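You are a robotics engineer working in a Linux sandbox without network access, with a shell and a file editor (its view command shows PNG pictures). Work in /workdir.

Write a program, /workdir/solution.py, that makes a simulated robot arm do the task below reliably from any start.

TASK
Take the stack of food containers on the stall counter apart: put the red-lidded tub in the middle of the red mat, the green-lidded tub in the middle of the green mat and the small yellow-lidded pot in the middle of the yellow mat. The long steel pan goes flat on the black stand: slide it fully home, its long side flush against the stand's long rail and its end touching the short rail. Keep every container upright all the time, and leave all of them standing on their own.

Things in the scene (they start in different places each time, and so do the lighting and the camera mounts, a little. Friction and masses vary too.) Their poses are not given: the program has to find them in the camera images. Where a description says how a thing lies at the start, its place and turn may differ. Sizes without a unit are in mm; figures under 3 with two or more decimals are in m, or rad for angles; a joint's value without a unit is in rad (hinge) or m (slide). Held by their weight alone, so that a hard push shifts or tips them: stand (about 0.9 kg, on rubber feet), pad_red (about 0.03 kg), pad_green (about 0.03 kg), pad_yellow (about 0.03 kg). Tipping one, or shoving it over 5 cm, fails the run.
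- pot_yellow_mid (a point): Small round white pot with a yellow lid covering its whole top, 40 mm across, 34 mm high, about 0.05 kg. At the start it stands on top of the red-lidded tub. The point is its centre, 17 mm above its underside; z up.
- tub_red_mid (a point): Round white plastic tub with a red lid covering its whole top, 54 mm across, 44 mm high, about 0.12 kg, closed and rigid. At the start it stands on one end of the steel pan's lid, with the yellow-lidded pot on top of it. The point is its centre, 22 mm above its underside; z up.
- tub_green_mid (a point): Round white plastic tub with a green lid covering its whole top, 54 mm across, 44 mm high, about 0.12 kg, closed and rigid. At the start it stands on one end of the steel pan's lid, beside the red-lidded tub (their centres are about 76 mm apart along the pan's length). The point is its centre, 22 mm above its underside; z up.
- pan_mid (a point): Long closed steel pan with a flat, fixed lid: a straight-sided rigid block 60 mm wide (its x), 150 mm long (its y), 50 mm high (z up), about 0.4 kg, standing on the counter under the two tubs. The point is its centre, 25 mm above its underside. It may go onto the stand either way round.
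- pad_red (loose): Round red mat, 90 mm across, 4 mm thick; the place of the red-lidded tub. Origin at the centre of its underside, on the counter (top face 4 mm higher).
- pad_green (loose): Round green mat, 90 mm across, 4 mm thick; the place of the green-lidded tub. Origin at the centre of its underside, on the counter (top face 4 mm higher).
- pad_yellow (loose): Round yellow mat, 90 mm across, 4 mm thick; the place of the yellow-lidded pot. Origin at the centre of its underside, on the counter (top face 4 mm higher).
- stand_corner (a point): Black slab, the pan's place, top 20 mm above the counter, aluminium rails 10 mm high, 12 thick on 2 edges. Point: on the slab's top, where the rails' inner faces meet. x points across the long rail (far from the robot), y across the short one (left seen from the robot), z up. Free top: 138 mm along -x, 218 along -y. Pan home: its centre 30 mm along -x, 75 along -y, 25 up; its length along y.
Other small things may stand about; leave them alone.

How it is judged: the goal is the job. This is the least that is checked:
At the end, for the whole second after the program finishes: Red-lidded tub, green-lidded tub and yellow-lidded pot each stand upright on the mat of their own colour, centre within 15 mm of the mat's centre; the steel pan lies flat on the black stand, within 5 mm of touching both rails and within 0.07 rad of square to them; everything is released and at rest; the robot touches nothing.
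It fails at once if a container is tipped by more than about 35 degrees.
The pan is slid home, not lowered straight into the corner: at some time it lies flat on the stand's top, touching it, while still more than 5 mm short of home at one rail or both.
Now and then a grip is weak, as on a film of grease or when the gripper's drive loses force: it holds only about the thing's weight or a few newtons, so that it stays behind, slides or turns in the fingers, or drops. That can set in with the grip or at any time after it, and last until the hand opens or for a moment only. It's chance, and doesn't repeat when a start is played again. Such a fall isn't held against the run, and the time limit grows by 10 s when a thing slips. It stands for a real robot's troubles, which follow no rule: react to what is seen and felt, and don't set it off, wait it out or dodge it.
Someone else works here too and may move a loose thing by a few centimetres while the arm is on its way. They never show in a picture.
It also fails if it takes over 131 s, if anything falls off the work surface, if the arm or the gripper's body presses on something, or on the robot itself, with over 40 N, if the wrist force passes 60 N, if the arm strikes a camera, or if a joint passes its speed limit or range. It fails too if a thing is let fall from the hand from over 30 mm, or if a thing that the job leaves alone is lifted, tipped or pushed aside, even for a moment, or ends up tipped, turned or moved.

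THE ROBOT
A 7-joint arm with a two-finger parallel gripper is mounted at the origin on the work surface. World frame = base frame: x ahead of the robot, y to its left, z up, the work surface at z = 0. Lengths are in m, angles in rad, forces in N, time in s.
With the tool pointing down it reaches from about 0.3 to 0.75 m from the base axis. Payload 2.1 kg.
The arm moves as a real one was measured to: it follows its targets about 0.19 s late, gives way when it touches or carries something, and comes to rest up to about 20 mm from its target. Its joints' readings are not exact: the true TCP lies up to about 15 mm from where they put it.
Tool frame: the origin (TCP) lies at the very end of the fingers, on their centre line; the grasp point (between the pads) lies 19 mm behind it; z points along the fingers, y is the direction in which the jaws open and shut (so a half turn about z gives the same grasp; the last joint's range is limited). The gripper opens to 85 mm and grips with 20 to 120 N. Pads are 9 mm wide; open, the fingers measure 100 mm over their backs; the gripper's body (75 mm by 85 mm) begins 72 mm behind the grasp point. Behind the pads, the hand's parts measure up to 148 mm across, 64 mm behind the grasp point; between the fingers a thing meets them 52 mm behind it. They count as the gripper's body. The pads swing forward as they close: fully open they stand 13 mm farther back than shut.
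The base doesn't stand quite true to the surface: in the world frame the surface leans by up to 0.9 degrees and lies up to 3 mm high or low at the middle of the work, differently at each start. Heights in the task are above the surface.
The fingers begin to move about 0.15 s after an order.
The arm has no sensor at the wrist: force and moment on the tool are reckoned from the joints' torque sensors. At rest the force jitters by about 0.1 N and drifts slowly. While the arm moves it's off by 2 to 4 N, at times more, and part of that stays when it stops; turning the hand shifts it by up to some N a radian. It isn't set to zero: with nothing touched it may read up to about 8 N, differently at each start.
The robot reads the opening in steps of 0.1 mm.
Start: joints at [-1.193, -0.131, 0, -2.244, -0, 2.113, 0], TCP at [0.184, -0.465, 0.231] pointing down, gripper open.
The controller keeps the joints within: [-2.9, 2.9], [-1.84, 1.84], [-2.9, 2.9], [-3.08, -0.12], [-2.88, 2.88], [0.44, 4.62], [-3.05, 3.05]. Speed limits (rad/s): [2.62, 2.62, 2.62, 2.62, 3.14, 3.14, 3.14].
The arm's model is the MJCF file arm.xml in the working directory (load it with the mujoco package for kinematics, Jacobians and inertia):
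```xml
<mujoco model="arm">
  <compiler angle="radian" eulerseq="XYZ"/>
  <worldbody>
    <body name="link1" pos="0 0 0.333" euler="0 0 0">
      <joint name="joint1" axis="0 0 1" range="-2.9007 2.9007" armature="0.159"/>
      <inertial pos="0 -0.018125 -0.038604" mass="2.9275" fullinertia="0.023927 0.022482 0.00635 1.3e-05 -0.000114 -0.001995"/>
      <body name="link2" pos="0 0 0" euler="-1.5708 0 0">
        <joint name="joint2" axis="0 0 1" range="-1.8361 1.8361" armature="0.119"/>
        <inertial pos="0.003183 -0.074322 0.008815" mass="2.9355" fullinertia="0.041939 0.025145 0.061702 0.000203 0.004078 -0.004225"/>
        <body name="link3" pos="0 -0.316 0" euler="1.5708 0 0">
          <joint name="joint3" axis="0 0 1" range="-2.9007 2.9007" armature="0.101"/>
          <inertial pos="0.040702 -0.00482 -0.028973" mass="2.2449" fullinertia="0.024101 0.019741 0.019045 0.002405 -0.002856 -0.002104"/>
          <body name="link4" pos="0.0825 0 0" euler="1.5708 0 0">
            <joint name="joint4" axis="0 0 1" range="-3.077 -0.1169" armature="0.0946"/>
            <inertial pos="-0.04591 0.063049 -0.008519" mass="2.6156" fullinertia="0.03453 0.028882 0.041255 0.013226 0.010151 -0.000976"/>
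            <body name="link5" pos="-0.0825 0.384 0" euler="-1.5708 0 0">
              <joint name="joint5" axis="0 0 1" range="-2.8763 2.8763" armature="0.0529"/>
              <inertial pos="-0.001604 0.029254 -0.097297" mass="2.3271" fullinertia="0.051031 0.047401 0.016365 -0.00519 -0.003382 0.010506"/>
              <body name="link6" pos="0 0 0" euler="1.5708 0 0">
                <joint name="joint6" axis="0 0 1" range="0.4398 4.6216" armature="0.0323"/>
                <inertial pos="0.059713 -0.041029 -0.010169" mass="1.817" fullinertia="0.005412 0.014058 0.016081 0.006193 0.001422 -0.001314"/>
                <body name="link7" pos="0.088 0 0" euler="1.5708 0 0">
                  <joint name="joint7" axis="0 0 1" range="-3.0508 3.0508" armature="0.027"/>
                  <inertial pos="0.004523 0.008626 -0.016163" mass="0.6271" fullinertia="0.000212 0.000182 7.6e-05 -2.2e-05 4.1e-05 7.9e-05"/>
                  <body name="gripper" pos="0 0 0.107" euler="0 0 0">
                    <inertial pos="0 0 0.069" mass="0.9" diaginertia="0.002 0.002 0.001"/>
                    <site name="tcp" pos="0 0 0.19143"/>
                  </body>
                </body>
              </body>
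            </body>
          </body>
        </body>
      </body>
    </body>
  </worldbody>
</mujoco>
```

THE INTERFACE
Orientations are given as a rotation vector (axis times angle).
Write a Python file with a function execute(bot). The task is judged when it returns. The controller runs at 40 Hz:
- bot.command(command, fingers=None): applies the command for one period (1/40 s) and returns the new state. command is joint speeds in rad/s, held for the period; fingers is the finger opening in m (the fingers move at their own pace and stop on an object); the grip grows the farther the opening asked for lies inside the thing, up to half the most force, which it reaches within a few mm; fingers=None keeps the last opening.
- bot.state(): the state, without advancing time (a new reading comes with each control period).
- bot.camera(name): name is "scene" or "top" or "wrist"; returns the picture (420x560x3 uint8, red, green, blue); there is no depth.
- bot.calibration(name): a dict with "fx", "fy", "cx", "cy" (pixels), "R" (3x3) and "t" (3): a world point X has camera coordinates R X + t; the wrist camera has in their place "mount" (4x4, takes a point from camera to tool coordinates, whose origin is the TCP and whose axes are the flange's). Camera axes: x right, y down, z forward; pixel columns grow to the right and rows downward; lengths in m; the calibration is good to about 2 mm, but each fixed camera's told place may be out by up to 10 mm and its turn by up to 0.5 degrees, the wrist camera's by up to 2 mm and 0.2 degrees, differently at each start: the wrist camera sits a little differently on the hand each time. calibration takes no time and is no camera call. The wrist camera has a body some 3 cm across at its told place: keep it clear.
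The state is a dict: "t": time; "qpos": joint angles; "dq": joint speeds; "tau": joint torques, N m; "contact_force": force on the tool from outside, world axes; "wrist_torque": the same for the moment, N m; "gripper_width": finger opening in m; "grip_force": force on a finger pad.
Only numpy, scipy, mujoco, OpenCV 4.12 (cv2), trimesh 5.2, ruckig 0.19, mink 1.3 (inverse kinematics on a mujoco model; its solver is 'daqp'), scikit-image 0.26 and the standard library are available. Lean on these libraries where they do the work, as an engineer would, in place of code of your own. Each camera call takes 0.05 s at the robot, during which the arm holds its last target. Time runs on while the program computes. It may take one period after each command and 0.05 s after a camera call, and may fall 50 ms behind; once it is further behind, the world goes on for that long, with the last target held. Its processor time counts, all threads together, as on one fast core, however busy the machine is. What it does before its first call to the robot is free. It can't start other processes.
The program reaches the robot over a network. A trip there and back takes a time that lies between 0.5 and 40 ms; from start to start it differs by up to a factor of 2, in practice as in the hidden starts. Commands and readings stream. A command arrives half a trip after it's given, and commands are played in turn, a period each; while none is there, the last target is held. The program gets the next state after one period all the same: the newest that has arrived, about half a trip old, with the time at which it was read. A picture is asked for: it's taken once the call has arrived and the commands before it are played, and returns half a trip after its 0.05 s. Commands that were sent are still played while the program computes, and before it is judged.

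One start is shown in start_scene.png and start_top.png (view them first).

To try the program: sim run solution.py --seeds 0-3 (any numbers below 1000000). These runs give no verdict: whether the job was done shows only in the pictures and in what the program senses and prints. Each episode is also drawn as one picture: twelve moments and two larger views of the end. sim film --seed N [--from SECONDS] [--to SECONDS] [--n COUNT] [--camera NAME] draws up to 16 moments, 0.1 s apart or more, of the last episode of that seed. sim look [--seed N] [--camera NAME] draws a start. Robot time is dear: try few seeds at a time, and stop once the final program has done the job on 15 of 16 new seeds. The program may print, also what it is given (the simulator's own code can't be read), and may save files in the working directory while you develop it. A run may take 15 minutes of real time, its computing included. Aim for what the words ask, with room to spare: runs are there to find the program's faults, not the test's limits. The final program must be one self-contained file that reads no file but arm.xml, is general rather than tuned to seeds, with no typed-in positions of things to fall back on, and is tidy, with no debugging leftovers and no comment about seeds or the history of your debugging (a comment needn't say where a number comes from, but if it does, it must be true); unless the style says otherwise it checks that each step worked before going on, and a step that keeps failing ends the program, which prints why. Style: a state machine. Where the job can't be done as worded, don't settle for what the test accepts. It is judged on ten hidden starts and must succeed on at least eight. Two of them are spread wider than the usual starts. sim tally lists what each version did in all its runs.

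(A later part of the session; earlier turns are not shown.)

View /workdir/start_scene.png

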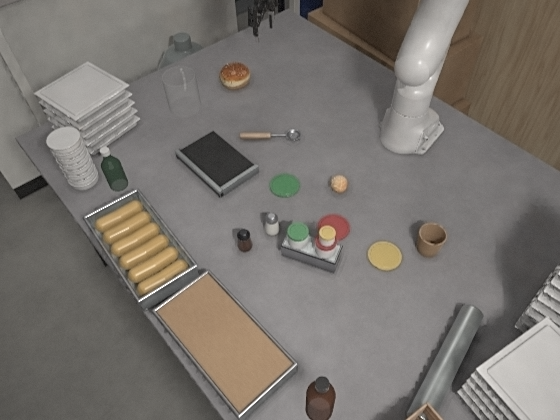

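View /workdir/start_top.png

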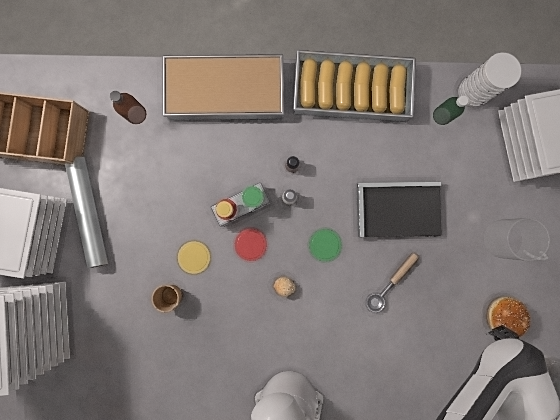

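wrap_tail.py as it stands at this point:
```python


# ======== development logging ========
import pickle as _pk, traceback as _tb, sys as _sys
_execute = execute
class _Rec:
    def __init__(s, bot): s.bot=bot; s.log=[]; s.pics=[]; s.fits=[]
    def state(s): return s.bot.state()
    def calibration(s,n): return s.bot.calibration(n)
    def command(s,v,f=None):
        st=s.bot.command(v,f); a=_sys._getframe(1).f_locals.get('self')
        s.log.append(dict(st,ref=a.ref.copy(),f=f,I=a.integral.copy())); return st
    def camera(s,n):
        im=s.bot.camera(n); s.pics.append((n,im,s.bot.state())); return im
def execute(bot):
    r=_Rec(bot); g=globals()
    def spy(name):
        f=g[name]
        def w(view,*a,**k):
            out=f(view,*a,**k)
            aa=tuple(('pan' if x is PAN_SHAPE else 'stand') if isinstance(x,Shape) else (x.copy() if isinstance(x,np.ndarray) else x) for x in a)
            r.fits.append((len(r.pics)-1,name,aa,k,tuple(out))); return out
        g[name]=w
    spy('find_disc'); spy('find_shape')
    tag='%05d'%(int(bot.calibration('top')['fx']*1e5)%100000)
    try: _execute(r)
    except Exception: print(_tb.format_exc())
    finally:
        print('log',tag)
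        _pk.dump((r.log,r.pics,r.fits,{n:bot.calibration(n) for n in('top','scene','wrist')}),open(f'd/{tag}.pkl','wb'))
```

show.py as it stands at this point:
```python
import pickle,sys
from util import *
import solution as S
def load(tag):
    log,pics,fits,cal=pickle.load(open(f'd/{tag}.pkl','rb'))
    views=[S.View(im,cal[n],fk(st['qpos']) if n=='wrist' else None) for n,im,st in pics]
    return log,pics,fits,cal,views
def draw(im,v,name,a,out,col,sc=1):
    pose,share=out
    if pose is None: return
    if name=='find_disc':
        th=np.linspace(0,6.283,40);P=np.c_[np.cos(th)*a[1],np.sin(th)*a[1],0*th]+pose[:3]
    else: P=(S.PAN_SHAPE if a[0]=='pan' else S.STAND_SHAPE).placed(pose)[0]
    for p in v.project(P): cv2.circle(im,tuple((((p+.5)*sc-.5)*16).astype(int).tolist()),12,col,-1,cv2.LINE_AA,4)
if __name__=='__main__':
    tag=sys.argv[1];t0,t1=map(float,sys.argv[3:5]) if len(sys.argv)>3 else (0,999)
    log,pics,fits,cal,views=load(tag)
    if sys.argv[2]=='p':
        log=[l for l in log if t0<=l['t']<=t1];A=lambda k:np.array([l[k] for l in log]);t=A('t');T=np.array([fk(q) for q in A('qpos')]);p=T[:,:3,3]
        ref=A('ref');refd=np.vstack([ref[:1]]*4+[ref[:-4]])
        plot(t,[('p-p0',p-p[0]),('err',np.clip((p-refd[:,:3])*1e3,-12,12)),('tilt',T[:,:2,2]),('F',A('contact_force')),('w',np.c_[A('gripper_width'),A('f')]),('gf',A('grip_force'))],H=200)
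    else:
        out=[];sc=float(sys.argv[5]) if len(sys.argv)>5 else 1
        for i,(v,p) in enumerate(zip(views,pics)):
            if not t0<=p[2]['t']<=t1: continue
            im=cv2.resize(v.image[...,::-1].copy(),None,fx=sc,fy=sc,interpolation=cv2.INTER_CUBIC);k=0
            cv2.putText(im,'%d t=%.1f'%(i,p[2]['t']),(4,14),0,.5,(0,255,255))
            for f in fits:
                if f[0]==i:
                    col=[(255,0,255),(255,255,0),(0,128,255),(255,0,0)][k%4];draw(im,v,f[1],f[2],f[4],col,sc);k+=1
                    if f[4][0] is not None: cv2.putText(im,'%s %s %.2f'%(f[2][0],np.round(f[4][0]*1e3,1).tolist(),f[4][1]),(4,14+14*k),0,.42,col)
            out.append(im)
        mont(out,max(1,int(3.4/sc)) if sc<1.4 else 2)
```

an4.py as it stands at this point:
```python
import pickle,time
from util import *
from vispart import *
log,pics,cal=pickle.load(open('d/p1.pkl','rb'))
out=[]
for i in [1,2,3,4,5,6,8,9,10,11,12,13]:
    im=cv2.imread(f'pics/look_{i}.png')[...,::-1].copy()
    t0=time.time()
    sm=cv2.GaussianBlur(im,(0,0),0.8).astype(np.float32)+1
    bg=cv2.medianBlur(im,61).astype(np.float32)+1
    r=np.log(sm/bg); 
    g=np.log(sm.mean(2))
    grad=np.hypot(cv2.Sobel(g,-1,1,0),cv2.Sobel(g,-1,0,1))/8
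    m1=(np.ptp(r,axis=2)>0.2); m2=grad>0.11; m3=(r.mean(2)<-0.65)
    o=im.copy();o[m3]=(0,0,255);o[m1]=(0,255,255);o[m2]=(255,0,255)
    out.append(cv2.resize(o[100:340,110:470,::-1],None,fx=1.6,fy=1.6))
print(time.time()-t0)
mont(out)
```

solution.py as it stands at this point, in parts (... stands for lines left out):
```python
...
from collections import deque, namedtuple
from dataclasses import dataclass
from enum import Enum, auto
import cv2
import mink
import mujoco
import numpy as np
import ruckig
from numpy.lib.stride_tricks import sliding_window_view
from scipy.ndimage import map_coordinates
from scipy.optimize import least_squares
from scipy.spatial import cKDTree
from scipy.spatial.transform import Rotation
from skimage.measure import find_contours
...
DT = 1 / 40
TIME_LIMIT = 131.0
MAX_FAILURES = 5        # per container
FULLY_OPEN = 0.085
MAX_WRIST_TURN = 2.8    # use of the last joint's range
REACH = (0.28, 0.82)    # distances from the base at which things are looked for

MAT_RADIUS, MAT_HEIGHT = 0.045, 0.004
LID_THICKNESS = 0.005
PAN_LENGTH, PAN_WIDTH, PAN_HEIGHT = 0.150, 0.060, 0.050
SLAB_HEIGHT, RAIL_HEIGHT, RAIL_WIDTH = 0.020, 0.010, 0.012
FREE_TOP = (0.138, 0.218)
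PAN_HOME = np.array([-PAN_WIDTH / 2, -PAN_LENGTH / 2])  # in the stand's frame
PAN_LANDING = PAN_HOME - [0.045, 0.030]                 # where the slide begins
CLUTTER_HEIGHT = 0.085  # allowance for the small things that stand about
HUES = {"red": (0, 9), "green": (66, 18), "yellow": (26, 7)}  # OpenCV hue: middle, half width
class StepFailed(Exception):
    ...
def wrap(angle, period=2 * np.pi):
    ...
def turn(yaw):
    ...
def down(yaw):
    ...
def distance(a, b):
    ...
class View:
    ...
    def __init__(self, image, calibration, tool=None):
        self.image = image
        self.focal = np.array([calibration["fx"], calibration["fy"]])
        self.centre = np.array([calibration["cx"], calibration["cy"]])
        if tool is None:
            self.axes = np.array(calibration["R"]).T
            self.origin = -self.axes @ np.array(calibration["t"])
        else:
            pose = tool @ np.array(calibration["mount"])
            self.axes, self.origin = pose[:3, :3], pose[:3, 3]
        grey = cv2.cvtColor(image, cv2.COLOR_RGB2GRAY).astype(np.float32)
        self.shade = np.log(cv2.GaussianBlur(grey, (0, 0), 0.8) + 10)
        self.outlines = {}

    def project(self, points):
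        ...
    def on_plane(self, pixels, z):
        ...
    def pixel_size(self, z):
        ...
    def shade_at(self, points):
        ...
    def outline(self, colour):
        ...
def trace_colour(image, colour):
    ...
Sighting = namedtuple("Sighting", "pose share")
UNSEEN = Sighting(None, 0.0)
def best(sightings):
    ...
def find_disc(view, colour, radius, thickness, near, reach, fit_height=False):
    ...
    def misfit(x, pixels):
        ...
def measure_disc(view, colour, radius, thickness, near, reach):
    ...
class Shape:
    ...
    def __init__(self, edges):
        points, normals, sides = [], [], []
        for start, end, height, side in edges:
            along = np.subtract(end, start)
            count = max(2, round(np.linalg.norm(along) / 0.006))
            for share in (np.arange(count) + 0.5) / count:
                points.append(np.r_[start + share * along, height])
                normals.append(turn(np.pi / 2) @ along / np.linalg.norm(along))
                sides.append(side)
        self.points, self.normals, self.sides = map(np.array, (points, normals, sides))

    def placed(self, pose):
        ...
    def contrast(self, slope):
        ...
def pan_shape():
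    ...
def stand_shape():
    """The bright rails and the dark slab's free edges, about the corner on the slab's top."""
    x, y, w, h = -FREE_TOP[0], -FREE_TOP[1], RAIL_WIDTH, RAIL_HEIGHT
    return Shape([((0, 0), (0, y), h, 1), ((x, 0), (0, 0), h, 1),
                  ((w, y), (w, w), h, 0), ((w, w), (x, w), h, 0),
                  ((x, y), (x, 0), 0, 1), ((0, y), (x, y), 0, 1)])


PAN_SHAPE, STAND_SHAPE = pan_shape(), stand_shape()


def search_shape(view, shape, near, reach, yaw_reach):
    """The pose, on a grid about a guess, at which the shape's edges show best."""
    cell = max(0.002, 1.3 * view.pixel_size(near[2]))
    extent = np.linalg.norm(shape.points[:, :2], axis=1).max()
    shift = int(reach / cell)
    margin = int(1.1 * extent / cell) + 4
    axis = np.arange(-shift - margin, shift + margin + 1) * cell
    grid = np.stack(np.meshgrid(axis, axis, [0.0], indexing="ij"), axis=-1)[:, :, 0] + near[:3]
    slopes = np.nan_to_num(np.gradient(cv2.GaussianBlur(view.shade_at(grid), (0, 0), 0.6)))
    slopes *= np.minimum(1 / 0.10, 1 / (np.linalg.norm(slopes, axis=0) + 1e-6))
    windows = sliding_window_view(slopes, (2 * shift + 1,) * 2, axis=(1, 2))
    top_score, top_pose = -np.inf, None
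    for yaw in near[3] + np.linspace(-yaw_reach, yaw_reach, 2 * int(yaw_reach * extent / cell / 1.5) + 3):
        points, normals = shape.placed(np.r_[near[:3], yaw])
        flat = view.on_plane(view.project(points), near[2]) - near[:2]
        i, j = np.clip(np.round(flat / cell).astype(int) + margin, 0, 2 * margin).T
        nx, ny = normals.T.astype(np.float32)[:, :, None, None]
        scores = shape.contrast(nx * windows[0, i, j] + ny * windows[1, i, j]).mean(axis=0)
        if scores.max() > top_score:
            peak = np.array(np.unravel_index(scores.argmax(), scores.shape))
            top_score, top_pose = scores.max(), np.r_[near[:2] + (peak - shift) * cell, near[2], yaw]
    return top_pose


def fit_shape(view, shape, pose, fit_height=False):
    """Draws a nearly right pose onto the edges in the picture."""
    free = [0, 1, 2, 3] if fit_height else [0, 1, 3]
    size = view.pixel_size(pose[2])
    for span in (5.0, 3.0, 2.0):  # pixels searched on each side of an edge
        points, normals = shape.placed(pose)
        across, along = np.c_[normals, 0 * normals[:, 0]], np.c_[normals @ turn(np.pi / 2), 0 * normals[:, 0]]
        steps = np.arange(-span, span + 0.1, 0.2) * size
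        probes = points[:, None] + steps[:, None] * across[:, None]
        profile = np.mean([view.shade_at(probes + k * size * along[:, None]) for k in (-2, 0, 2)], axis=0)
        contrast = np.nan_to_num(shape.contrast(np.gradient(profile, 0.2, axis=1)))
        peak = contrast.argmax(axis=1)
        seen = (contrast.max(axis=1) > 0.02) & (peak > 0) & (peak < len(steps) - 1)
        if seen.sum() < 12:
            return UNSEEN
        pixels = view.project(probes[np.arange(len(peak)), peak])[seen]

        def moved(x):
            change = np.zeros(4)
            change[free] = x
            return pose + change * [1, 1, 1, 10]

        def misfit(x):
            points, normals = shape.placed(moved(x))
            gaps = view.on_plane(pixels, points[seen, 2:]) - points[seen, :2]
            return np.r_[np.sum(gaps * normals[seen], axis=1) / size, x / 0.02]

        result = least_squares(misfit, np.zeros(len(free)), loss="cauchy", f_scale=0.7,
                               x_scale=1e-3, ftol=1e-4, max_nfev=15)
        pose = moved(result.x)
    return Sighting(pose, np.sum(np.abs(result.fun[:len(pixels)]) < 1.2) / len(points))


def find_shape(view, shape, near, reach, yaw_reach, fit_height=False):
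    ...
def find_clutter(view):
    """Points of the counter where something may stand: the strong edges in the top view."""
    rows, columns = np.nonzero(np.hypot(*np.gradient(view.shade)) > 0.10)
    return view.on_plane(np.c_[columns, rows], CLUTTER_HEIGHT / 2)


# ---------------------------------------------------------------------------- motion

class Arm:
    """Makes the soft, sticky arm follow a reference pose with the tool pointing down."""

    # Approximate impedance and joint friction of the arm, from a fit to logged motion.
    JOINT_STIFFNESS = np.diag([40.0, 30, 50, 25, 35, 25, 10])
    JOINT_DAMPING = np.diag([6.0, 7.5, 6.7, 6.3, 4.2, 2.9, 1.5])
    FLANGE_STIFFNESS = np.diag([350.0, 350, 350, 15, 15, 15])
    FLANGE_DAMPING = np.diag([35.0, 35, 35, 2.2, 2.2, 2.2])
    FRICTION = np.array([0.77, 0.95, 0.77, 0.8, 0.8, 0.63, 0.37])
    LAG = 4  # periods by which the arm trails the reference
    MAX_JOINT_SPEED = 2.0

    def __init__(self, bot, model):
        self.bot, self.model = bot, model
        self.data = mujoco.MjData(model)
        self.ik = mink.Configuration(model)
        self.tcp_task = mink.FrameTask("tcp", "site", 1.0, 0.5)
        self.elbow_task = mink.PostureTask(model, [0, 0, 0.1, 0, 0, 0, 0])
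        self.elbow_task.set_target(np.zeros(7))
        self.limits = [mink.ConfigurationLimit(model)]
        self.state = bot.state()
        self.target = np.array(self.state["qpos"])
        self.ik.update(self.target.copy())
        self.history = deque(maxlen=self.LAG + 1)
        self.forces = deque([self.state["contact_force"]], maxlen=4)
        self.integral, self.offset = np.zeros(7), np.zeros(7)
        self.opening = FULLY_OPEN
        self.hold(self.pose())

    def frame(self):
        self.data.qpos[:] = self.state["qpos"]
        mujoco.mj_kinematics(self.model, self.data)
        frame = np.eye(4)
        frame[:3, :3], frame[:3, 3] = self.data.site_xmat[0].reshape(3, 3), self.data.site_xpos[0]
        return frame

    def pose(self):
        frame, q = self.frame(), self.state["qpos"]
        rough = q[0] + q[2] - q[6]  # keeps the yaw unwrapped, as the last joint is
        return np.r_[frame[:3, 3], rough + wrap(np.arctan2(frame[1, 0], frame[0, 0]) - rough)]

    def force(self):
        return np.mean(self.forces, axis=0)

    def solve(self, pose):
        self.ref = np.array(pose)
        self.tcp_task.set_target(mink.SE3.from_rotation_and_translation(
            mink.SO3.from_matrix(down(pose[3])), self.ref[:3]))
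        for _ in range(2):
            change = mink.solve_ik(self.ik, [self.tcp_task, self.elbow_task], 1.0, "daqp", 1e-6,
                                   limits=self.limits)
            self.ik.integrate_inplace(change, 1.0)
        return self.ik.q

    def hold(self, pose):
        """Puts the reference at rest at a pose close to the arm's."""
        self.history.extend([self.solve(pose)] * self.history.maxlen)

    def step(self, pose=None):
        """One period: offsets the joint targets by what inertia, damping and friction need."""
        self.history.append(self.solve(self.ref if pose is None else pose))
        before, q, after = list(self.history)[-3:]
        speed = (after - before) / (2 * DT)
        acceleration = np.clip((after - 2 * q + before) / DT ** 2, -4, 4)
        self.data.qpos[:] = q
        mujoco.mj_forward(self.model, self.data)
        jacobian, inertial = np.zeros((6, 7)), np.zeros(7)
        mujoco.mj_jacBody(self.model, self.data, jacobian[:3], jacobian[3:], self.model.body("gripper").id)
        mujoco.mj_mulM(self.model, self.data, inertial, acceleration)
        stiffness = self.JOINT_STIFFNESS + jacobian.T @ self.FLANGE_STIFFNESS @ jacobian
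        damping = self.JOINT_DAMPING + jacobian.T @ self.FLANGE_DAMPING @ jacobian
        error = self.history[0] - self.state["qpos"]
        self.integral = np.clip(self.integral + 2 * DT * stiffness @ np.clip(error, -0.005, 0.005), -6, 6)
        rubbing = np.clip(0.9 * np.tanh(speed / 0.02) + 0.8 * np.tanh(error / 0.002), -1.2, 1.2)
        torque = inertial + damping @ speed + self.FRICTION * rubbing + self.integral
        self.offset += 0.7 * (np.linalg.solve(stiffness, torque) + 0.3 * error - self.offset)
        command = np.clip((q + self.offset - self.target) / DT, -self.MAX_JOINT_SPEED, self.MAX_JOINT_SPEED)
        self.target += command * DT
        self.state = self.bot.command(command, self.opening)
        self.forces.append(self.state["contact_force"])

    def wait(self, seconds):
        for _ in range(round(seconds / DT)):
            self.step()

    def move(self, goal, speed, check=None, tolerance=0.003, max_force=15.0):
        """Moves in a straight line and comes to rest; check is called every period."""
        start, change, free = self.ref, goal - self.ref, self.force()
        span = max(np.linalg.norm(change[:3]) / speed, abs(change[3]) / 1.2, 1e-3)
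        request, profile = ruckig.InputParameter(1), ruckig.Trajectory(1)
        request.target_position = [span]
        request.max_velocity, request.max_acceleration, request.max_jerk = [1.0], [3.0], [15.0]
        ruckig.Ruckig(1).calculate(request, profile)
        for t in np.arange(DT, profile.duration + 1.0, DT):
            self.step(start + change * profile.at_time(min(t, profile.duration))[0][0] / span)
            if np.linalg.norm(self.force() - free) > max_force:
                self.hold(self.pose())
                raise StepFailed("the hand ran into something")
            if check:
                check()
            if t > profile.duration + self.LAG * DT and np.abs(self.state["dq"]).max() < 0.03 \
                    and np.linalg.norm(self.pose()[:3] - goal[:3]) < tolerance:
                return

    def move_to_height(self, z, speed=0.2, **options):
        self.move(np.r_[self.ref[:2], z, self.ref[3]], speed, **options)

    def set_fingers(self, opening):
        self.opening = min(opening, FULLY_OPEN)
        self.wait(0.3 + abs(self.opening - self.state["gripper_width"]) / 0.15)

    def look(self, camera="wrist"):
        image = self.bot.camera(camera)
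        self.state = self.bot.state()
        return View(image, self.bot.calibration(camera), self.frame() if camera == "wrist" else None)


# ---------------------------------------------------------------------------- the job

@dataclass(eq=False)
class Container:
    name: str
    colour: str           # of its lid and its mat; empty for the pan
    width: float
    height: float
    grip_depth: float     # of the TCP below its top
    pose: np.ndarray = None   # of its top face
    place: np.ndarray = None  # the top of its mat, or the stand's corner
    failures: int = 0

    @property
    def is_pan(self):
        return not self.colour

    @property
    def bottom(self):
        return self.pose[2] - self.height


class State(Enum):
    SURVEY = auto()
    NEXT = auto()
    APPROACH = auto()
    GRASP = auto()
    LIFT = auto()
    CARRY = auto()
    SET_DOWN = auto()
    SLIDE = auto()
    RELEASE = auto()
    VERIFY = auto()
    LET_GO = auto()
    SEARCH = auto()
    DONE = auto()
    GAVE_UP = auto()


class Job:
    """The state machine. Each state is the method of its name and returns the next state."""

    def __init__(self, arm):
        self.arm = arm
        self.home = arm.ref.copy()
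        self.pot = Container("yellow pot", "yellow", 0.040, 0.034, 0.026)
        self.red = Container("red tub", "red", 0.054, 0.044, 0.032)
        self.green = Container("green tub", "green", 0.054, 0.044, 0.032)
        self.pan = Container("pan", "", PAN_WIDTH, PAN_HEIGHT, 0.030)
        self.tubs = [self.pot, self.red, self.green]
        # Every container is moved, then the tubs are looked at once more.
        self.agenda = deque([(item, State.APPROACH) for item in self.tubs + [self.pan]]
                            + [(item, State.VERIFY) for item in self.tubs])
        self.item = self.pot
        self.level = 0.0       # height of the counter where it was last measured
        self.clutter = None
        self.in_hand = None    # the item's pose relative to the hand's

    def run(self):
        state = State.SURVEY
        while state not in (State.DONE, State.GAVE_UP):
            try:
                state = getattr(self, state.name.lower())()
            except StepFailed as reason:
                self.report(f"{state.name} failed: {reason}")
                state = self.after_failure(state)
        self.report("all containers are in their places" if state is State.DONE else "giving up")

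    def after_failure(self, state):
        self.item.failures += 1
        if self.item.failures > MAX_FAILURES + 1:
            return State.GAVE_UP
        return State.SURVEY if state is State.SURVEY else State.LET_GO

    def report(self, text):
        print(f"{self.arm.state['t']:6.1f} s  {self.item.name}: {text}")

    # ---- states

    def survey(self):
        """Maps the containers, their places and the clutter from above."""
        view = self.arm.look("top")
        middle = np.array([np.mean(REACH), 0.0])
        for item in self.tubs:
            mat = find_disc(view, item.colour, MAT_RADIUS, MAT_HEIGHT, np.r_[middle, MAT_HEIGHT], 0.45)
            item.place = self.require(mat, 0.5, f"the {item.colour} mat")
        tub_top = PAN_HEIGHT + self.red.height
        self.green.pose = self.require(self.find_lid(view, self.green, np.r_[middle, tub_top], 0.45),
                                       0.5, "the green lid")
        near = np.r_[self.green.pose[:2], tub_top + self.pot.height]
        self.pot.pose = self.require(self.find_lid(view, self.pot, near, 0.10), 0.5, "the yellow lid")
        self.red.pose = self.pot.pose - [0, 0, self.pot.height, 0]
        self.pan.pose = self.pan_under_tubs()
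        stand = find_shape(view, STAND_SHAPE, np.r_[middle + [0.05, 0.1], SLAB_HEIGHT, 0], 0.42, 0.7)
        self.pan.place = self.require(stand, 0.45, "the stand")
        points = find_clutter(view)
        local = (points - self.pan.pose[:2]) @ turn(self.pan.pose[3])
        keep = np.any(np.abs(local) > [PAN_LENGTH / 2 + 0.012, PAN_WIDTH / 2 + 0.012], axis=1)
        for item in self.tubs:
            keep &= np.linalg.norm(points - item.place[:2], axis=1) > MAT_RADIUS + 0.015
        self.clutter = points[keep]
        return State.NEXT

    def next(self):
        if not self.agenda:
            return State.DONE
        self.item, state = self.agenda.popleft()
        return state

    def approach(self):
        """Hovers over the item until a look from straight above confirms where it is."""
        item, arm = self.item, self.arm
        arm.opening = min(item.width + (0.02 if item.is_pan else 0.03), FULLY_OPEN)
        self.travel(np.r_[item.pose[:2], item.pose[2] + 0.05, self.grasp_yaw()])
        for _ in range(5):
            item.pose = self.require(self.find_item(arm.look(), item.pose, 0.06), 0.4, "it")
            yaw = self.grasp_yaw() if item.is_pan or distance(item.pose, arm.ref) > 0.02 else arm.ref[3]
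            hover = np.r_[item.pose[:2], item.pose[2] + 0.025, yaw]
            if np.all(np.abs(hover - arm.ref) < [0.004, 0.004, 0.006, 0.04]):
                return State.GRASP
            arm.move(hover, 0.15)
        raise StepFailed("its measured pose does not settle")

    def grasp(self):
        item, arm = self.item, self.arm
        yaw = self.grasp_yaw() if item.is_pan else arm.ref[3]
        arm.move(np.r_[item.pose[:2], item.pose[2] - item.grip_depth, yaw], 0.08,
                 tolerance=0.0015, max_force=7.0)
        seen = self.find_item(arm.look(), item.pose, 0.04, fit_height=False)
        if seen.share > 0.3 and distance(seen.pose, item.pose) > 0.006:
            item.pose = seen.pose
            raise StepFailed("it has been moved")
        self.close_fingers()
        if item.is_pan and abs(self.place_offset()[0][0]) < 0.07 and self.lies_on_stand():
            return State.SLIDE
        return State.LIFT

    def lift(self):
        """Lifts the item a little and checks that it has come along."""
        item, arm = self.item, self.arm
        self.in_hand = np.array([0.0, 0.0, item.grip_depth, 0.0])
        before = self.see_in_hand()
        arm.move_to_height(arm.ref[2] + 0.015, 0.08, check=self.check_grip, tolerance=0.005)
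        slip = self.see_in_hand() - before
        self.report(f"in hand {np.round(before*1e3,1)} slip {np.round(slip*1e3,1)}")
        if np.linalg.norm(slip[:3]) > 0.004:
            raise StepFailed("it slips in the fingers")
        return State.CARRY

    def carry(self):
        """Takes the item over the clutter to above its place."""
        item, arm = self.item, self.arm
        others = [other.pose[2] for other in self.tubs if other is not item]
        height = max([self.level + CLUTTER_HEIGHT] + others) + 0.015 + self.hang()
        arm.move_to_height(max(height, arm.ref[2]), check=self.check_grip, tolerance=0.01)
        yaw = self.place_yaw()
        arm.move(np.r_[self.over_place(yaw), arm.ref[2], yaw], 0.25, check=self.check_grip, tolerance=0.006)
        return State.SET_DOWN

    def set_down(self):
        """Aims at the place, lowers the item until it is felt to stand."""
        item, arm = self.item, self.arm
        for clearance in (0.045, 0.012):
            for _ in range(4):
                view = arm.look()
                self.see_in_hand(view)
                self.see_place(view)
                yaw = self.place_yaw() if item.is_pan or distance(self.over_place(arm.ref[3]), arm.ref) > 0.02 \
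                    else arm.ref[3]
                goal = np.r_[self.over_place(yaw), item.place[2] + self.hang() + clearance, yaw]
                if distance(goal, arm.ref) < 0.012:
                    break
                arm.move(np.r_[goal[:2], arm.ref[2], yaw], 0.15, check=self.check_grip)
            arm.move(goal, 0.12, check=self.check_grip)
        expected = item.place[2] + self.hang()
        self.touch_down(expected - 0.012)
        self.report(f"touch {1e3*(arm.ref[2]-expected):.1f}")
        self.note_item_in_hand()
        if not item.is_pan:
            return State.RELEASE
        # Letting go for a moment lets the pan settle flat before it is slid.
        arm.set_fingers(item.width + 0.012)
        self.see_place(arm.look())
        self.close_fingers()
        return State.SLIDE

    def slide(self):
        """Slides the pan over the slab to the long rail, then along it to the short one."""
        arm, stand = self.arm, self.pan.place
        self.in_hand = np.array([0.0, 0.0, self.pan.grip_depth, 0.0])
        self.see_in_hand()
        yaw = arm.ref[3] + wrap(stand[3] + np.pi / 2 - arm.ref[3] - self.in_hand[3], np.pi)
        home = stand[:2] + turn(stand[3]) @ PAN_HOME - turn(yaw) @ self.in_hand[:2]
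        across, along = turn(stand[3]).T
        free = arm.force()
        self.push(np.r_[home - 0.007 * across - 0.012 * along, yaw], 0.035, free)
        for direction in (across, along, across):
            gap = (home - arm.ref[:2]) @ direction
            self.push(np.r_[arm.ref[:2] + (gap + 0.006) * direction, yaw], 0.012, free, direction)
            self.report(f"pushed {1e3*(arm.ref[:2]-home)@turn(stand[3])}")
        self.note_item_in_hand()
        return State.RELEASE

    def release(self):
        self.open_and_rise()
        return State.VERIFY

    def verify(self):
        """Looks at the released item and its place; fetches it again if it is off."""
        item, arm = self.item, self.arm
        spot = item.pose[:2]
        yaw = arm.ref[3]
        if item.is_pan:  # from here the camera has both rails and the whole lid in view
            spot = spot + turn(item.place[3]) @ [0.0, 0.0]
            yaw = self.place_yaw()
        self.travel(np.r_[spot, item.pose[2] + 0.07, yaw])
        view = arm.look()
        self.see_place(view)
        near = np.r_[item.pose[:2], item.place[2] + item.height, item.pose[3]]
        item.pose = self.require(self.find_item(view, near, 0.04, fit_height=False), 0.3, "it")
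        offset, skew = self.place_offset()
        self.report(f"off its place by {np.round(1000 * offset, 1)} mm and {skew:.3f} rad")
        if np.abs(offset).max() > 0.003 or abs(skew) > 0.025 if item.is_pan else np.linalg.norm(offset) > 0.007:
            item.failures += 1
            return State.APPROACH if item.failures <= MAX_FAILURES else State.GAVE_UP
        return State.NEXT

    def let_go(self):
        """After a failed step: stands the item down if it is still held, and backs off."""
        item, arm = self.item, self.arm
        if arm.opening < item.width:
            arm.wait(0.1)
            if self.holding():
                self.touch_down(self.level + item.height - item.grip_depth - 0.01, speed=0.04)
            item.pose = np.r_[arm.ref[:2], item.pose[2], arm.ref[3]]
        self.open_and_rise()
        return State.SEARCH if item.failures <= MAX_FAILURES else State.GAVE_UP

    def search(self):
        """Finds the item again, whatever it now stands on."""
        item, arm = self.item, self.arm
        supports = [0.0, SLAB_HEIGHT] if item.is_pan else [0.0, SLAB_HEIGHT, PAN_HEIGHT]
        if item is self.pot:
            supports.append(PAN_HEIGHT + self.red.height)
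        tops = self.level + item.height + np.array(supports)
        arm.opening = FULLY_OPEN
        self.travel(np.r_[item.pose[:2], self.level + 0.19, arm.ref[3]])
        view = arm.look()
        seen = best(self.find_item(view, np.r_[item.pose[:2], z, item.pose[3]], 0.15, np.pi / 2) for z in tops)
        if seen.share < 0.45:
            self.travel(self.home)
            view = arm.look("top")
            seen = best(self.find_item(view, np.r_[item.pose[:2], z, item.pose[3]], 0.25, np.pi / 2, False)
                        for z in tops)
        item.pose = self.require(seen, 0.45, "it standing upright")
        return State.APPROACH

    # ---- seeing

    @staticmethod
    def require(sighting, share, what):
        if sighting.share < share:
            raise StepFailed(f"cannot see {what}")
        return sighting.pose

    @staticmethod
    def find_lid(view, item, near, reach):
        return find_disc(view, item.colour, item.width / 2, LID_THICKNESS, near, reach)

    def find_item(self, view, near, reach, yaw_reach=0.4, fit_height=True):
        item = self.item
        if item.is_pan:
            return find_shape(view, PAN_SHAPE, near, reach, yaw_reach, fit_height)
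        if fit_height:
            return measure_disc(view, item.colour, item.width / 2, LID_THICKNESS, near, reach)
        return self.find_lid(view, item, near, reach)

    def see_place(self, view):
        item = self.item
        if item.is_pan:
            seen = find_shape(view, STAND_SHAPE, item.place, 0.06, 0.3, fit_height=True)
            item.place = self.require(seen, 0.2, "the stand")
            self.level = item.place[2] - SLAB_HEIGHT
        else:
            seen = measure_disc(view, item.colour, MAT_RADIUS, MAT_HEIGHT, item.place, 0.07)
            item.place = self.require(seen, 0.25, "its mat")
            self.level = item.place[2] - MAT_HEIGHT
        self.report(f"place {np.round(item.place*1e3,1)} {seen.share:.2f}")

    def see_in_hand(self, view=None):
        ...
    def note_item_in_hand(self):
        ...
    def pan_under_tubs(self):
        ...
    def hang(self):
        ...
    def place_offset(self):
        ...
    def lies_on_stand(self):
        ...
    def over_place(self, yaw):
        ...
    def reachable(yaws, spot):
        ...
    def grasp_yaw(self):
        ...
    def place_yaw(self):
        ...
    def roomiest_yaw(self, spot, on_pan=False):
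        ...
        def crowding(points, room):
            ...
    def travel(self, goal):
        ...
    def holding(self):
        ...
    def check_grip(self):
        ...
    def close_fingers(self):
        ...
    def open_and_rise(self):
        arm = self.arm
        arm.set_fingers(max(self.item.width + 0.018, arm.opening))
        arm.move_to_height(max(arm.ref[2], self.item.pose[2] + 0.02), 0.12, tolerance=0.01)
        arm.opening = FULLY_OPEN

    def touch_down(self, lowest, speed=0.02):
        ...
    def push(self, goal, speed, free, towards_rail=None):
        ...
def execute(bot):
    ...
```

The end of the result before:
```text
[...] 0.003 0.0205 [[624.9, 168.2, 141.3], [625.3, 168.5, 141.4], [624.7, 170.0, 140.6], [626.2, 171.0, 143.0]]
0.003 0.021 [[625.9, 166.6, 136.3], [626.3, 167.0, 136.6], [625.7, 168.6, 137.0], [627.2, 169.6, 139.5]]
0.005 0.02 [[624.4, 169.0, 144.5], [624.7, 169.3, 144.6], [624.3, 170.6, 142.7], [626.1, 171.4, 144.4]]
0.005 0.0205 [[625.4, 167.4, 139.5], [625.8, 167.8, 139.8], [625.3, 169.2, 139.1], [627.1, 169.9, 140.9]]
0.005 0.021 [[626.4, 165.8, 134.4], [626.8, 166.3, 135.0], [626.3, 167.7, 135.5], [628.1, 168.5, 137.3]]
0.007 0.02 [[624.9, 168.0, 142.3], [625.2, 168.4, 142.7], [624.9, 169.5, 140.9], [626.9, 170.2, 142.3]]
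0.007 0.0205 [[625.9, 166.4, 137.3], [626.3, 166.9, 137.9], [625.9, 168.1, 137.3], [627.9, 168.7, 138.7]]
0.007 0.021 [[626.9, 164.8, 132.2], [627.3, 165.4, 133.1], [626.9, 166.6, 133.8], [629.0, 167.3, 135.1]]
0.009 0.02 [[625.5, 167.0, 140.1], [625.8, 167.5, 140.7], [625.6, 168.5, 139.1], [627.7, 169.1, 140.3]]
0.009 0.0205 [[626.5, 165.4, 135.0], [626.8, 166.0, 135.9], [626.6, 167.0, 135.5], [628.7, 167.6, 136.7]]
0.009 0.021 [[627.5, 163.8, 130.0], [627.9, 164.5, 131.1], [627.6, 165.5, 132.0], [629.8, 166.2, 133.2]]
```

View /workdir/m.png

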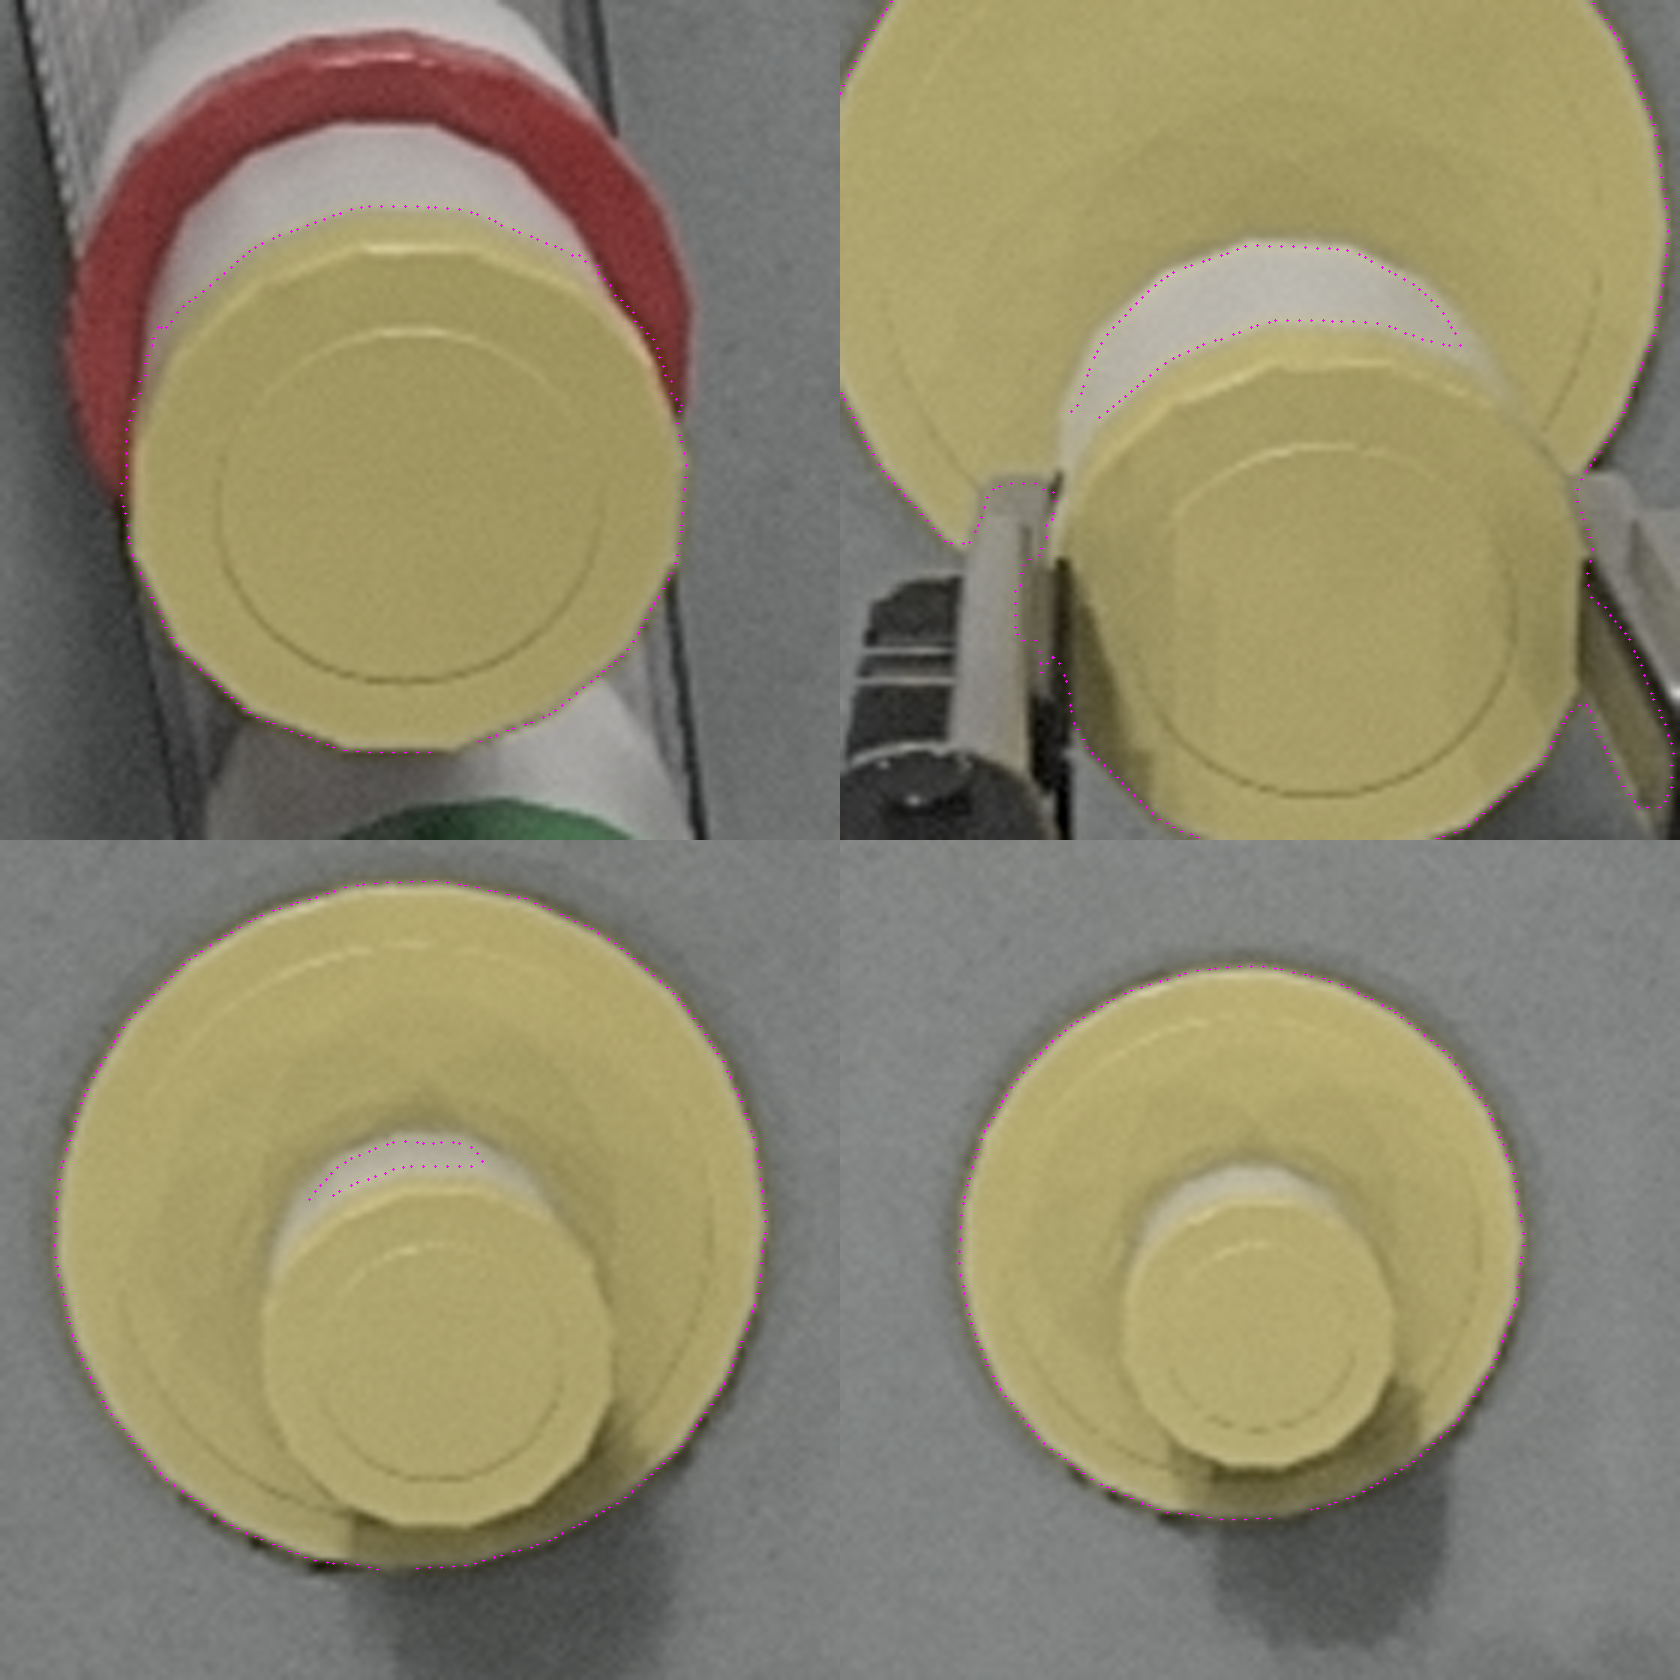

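```bash
cd /workdir; python - <<'E'
s=open('solution.py').read()
def rep(a,b):
    global s
    assert s.count(a)==1,a
    s=s.replace(a,b)
rep("LID_THICKNESS = 0.005\n","LID_THICKNESS, LID_OVERHANG = 0.007, 0.0005  # as the lids appear in the pictures\n")
rep("""        grey = cv2.cvtColor(image, cv2.COLOR_RGB2GRAY).astype(np.float32)
""","""        # In the weakest channel a white wall stands out from a coloured mat.
        grey = cv2.min(cv2.min(image[..., 0], image[..., 1]), image[..., 2]).astype(np.float32)
""")
rep("count = max(2, round(","count = max(1, round(")
rep('''PAN_SHAPE, STAND_SHAPE =''','''def wall_shape(radius, height):
    """The top and the foot of a tub's white wall, on the side that x points to."""
    bearings = np.radians(np.linspace(-60, 60, 17))
    arc = np.c_[np.cos(bearings), np.sin(bearings)]
    top, foot = (radius + LID_OVERHANG) * arc, radius * arc
    return Shape([(a, b, -LID_THICKNESS, -1) for a, b in zip(top, top[1:])]
                 + [(a, b, -height, 1) for a, b in zip(foot, foot[1:])])


PAN_SHAPE, STAND_SHAPE =''')
a=s.index("def search_shape");b=s.index("def fit_shape")
s=s[:a]+'''def search_shape(view, shape, near, reach, yaw_reach):
    """The pose, on a grid about a guess, at which the shape's edges show best."""
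    finest = 1.5 * view.pixel_size(near[2])
    cell = max(finest, min(reach / 25, 0.007))
    extent = np.linalg.norm(shape.points[:, :2], axis=1).max()
    shift, margin = int(reach / cell), int((extent + 0.03) / cell)
    axis = (np.arange(2 * (2 * (shift + margin) + 1)) - 0.5) * cell / 2 - (shift + margin) * cell
    grid = np.stack(np.meshgrid(axis, axis, [0.0], indexing="ij"), axis=-1)[:, :, 0] + near[:3]
    plan = cv2.resize(cv2.GaussianBlur(view.shade_at(grid), (0, 0), 1.2), None, fx=0.5, fy=0.5)
    slopes = np.nan_to_num(np.gradient(plan))
    slopes /= np.maximum(np.linalg.norm(slopes, axis=0), 0.1)
    windows = sliding_window_view(slopes, (2 * shift + 1,) * 2, axis=(1, 2))
    yaws = near[3] + np.linspace(-yaw_reach, yaw_reach, 2 * int(np.ceil(yaw_reach * extent / cell / 2)) + 1)
    top_score, top_pose = -np.inf, None
    for yaw in yaws:
        points, normals = shape.placed(np.r_[near[:3], yaw])
        flat = view.on_plane(view.project(points), near[2]) - near[:2]
        i, j = np.clip(np.round(flat / cell).astype(int) + margin, 0, 2 * margin).T
        nx, ny = normals.T.astype(np.float32)[:, :, None, None]
        scores = shape.contrast(nx * windows[0, i, j] + ny * windows[1, i, j]).mean(axis=0)
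        if scores.max() > top_score:
            peak = np.array(np.unravel_index(scores.argmax(), scores.shape))
            top_score, top_pose = scores.max(), np.r_[near[:2] + (peak - shift) * cell, near[2], yaw]
    if cell > 1.5 * finest:
        return search_shape(view, shape, top_pose, 3 * cell, min(yaw_reach, 2 * cell / extent))
    return top_pose


'''+s[b:]
a=s.index("    @staticmethod\n    def find_lid");b=s.index("    def see_place")
s=s[:a]+'''    def find_item(self, view, near, reach, yaw_reach=0.4, fit_height=True):
        item = self.item
        if item.is_pan:
            return find_shape(view, PAN_SHAPE, near, reach, yaw_reach, fit_height)
        find = measure_disc if fit_height else find_disc
        seen = find(view, item.colour, item.lid_radius, LID_THICKNESS, near, reach)
        if seen.share < 0.5 and distance(near, item.place) < MAT_RADIUS + reach:
            # Over its own mat the lid has no outline, but the wall below it has.
            towards = view.origin - near[:3]
            facing = np.r_[near[:3], np.arctan2(towards[1], towards[0])]
            wall = find_shape(view, wall_shape(item.width / 2, item.height), facing, min(reach, 0.05), 0.0)
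            if wall.share > 0.7:
                return Sighting(np.r_[wall.pose[:3], 0.0], 0.5)
        return seen

'''+s[b:]
rep('''        self.green.pose = self.require(self.find_lid(view, self.green, np.r_[middle, tub_top], 0.45),
                                       0.5, "the green lid")
        near = np.r_[self.green.pose[:2], tub_top + self.pot.height]
        self.pot.pose = self.require(self.find_lid(view, self.pot, near, 0.10), 0.5, "the yellow lid")
''','''        lid = find_disc(view, "green", self.green.lid_radius, LID_THICKNESS, np.r_[middle, tub_top], 0.45)
        self.green.pose = self.require(lid, 0.5, "the green lid")
        near = np.r_[self.green.pose[:2], tub_top + self.pot.height]
        lid = find_disc(view, "yellow", self.pot.lid_radius, LID_THICKNESS, near, 0.10)
        self.pot.pose = self.require(lid, 0.4, "the yellow lid")
''')
rep('''    @property
    def bottom''','''    @property
    def lid_radius(self):
        return self.width / 2 + LID_OVERHANG

    @property
    def bottom''')
rep('''        self.travel(np.r_[spot, item.pose[2] + 0.07, yaw])
''','''        if item.is_pan or distance(spot, arm.ref) > 0.02:
            self.travel(np.r_[spot, item.pose[2] + (0.06 if item.is_pan else 0.03), yaw])
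''')
rep("self.item.pose[2] + 0.02), 0.12, tolerance=0.01)","self.item.pose[2] + 0.025), 0.12, tolerance=0.005)")
rep("0.040, 0.034, 0.026","0.040, 0.034, 0.024")
open('solution.py','w').write(s)
s=open('wrap_tail.py').read()
s=s.replace("('pan' if x is PAN_SHAPE else 'stand')","('pan' if x is PAN_SHAPE else 'stand' if x is STAND_SHAPE else x.points.copy())")
open('wrap_tail.py','w').write(s)
s=open('show.py').read()
s=s.replace("    else: P=","    elif not isinstance(a[0],str): P=np.c_[a[0][:,:2]@S.turn(pose[3]).T,a[0][:,2]]+pose[:3]\n    else: P=").replace("%(f[2][0],","%(f[2][0] if isinstance(f[2][0],str) else 'wall',")
open('show.py','w').write(s)
E
cat > an6.py <<'E'
from show import *
import time
np.set_printoptions(precision=4,suppress=True)
log,pics,fits,cal,views=load('96688')
for i in (7,8,9):
    v=views[i];near=np.array([.52,.06,.045 if i>7 else .087,0]);t=v.origin-near[:3];near[3]=np.arctan2(t[1],t[0]);t0=time.time()
    print(S.find_shape(v,S.wall_shape(.02,.034),near,.04,0),time.time()-t0)
out=[]
for i in [1,2,3,4,5,6,8,9,10,11,12,13]:
    im=cv2.imread(f'pics/look_{i}.png');v=S.View(im[...,::-1].copy(),cal['top']);t0=time.time()
    r=S.find_shape(v,S.STAND_SHAPE,np.array([.6,.1,.02,0]),.42,.7);print(r,time.time()-t0)
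    for p in S.find_clutter(v): im[tuple(np.round(v.project(np.r_[p,.0425])).astype(int)[::-1])]=(0,255,255)
    draw(im,v,'s',['stand'],r,(255,0,255));out.append(im[80:340,80:480])
mont(out,4)
E
OMP_NUM_THREADS=1 python an6.py
```

View /workdir/m.png

```text
Sighting(pose=array([0.5121, 0.0633, 0.087 , 1.758 ]), share=np.float64(0.59375)) 0.035073041915893555
Sighting(pose=array([0.514 , 0.0613, 0.045 , 1.7325]), share=np.float64(0.6875)) 0.016355514526367188
Sighting(pose=array([0.514 , 0.058 , 0.045 , 1.7142]), share=np.float64(0.625)) 0.010747909545898438
Sighting(pose=array([ 0.64  , -0.1254,  0.02  , -0.2409]), share=np.float64(1.0)) 0.33124375343322754
Sighting(pose=array([ 0.9465, -0.0086,  0.02  , -0.0767]), share=np.float64(0.6574585635359116)) 0.31581854820251465
Sighting(pose=array([ 0.684 ,  0.2602,  0.02  , -0.0361]), share=np.float64(0.6961325966850829)) 0.3071727752685547
Sighting(pose=array([0.681 , 0.2375, 0.02  , 0.1131]), share=np.float64(0.9779005524861878)) 0.304889440536499
Sighting(pose=array([ 0.6116, -0.1282,  0.02  ,  0.1771]), share=np.float64(0.988950276243094)) 0.29331493377685547
Sighting(pose=array([ 0.6779, -0.1425,  0.02  ,  0.2471]), share=np.float64(0.9060773480662984)) 0.3514535427093506
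Sighting(pose=array([ 0.5945, -0.1611,  0.02  ,  0.2314]), share=np.float64(1.0)) 0.30412840843200684
Sighting(pose=array([ 0.6928,  0.1755,  0.02  , -0.0431]), share=np.float64(0.9668508287292817)) 0.3043336868286133
Sighting(pose=array([ 0.6073, -0.1643,  0.02  , -0.17  ]), share=np.float64(0.9447513812154696)) 0.28307104110717773
Sighting(pose=array([0.6423, 0.2156, 0.02  , 0.1545]), share=np.float64(0.8453038674033149)) 0.3239603042602539
Sighting(pose=array([0.6138, 0.2635, 0.02  , 0.1647]), share=np.float64(0.9337016574585635)) 0.3179354667663574
Sighting(pose=array([ 0.5873, -0.2291,  0.02  , -0.1017]), share=np.float64(0.994475138121547)) 0.3595082759857178
```

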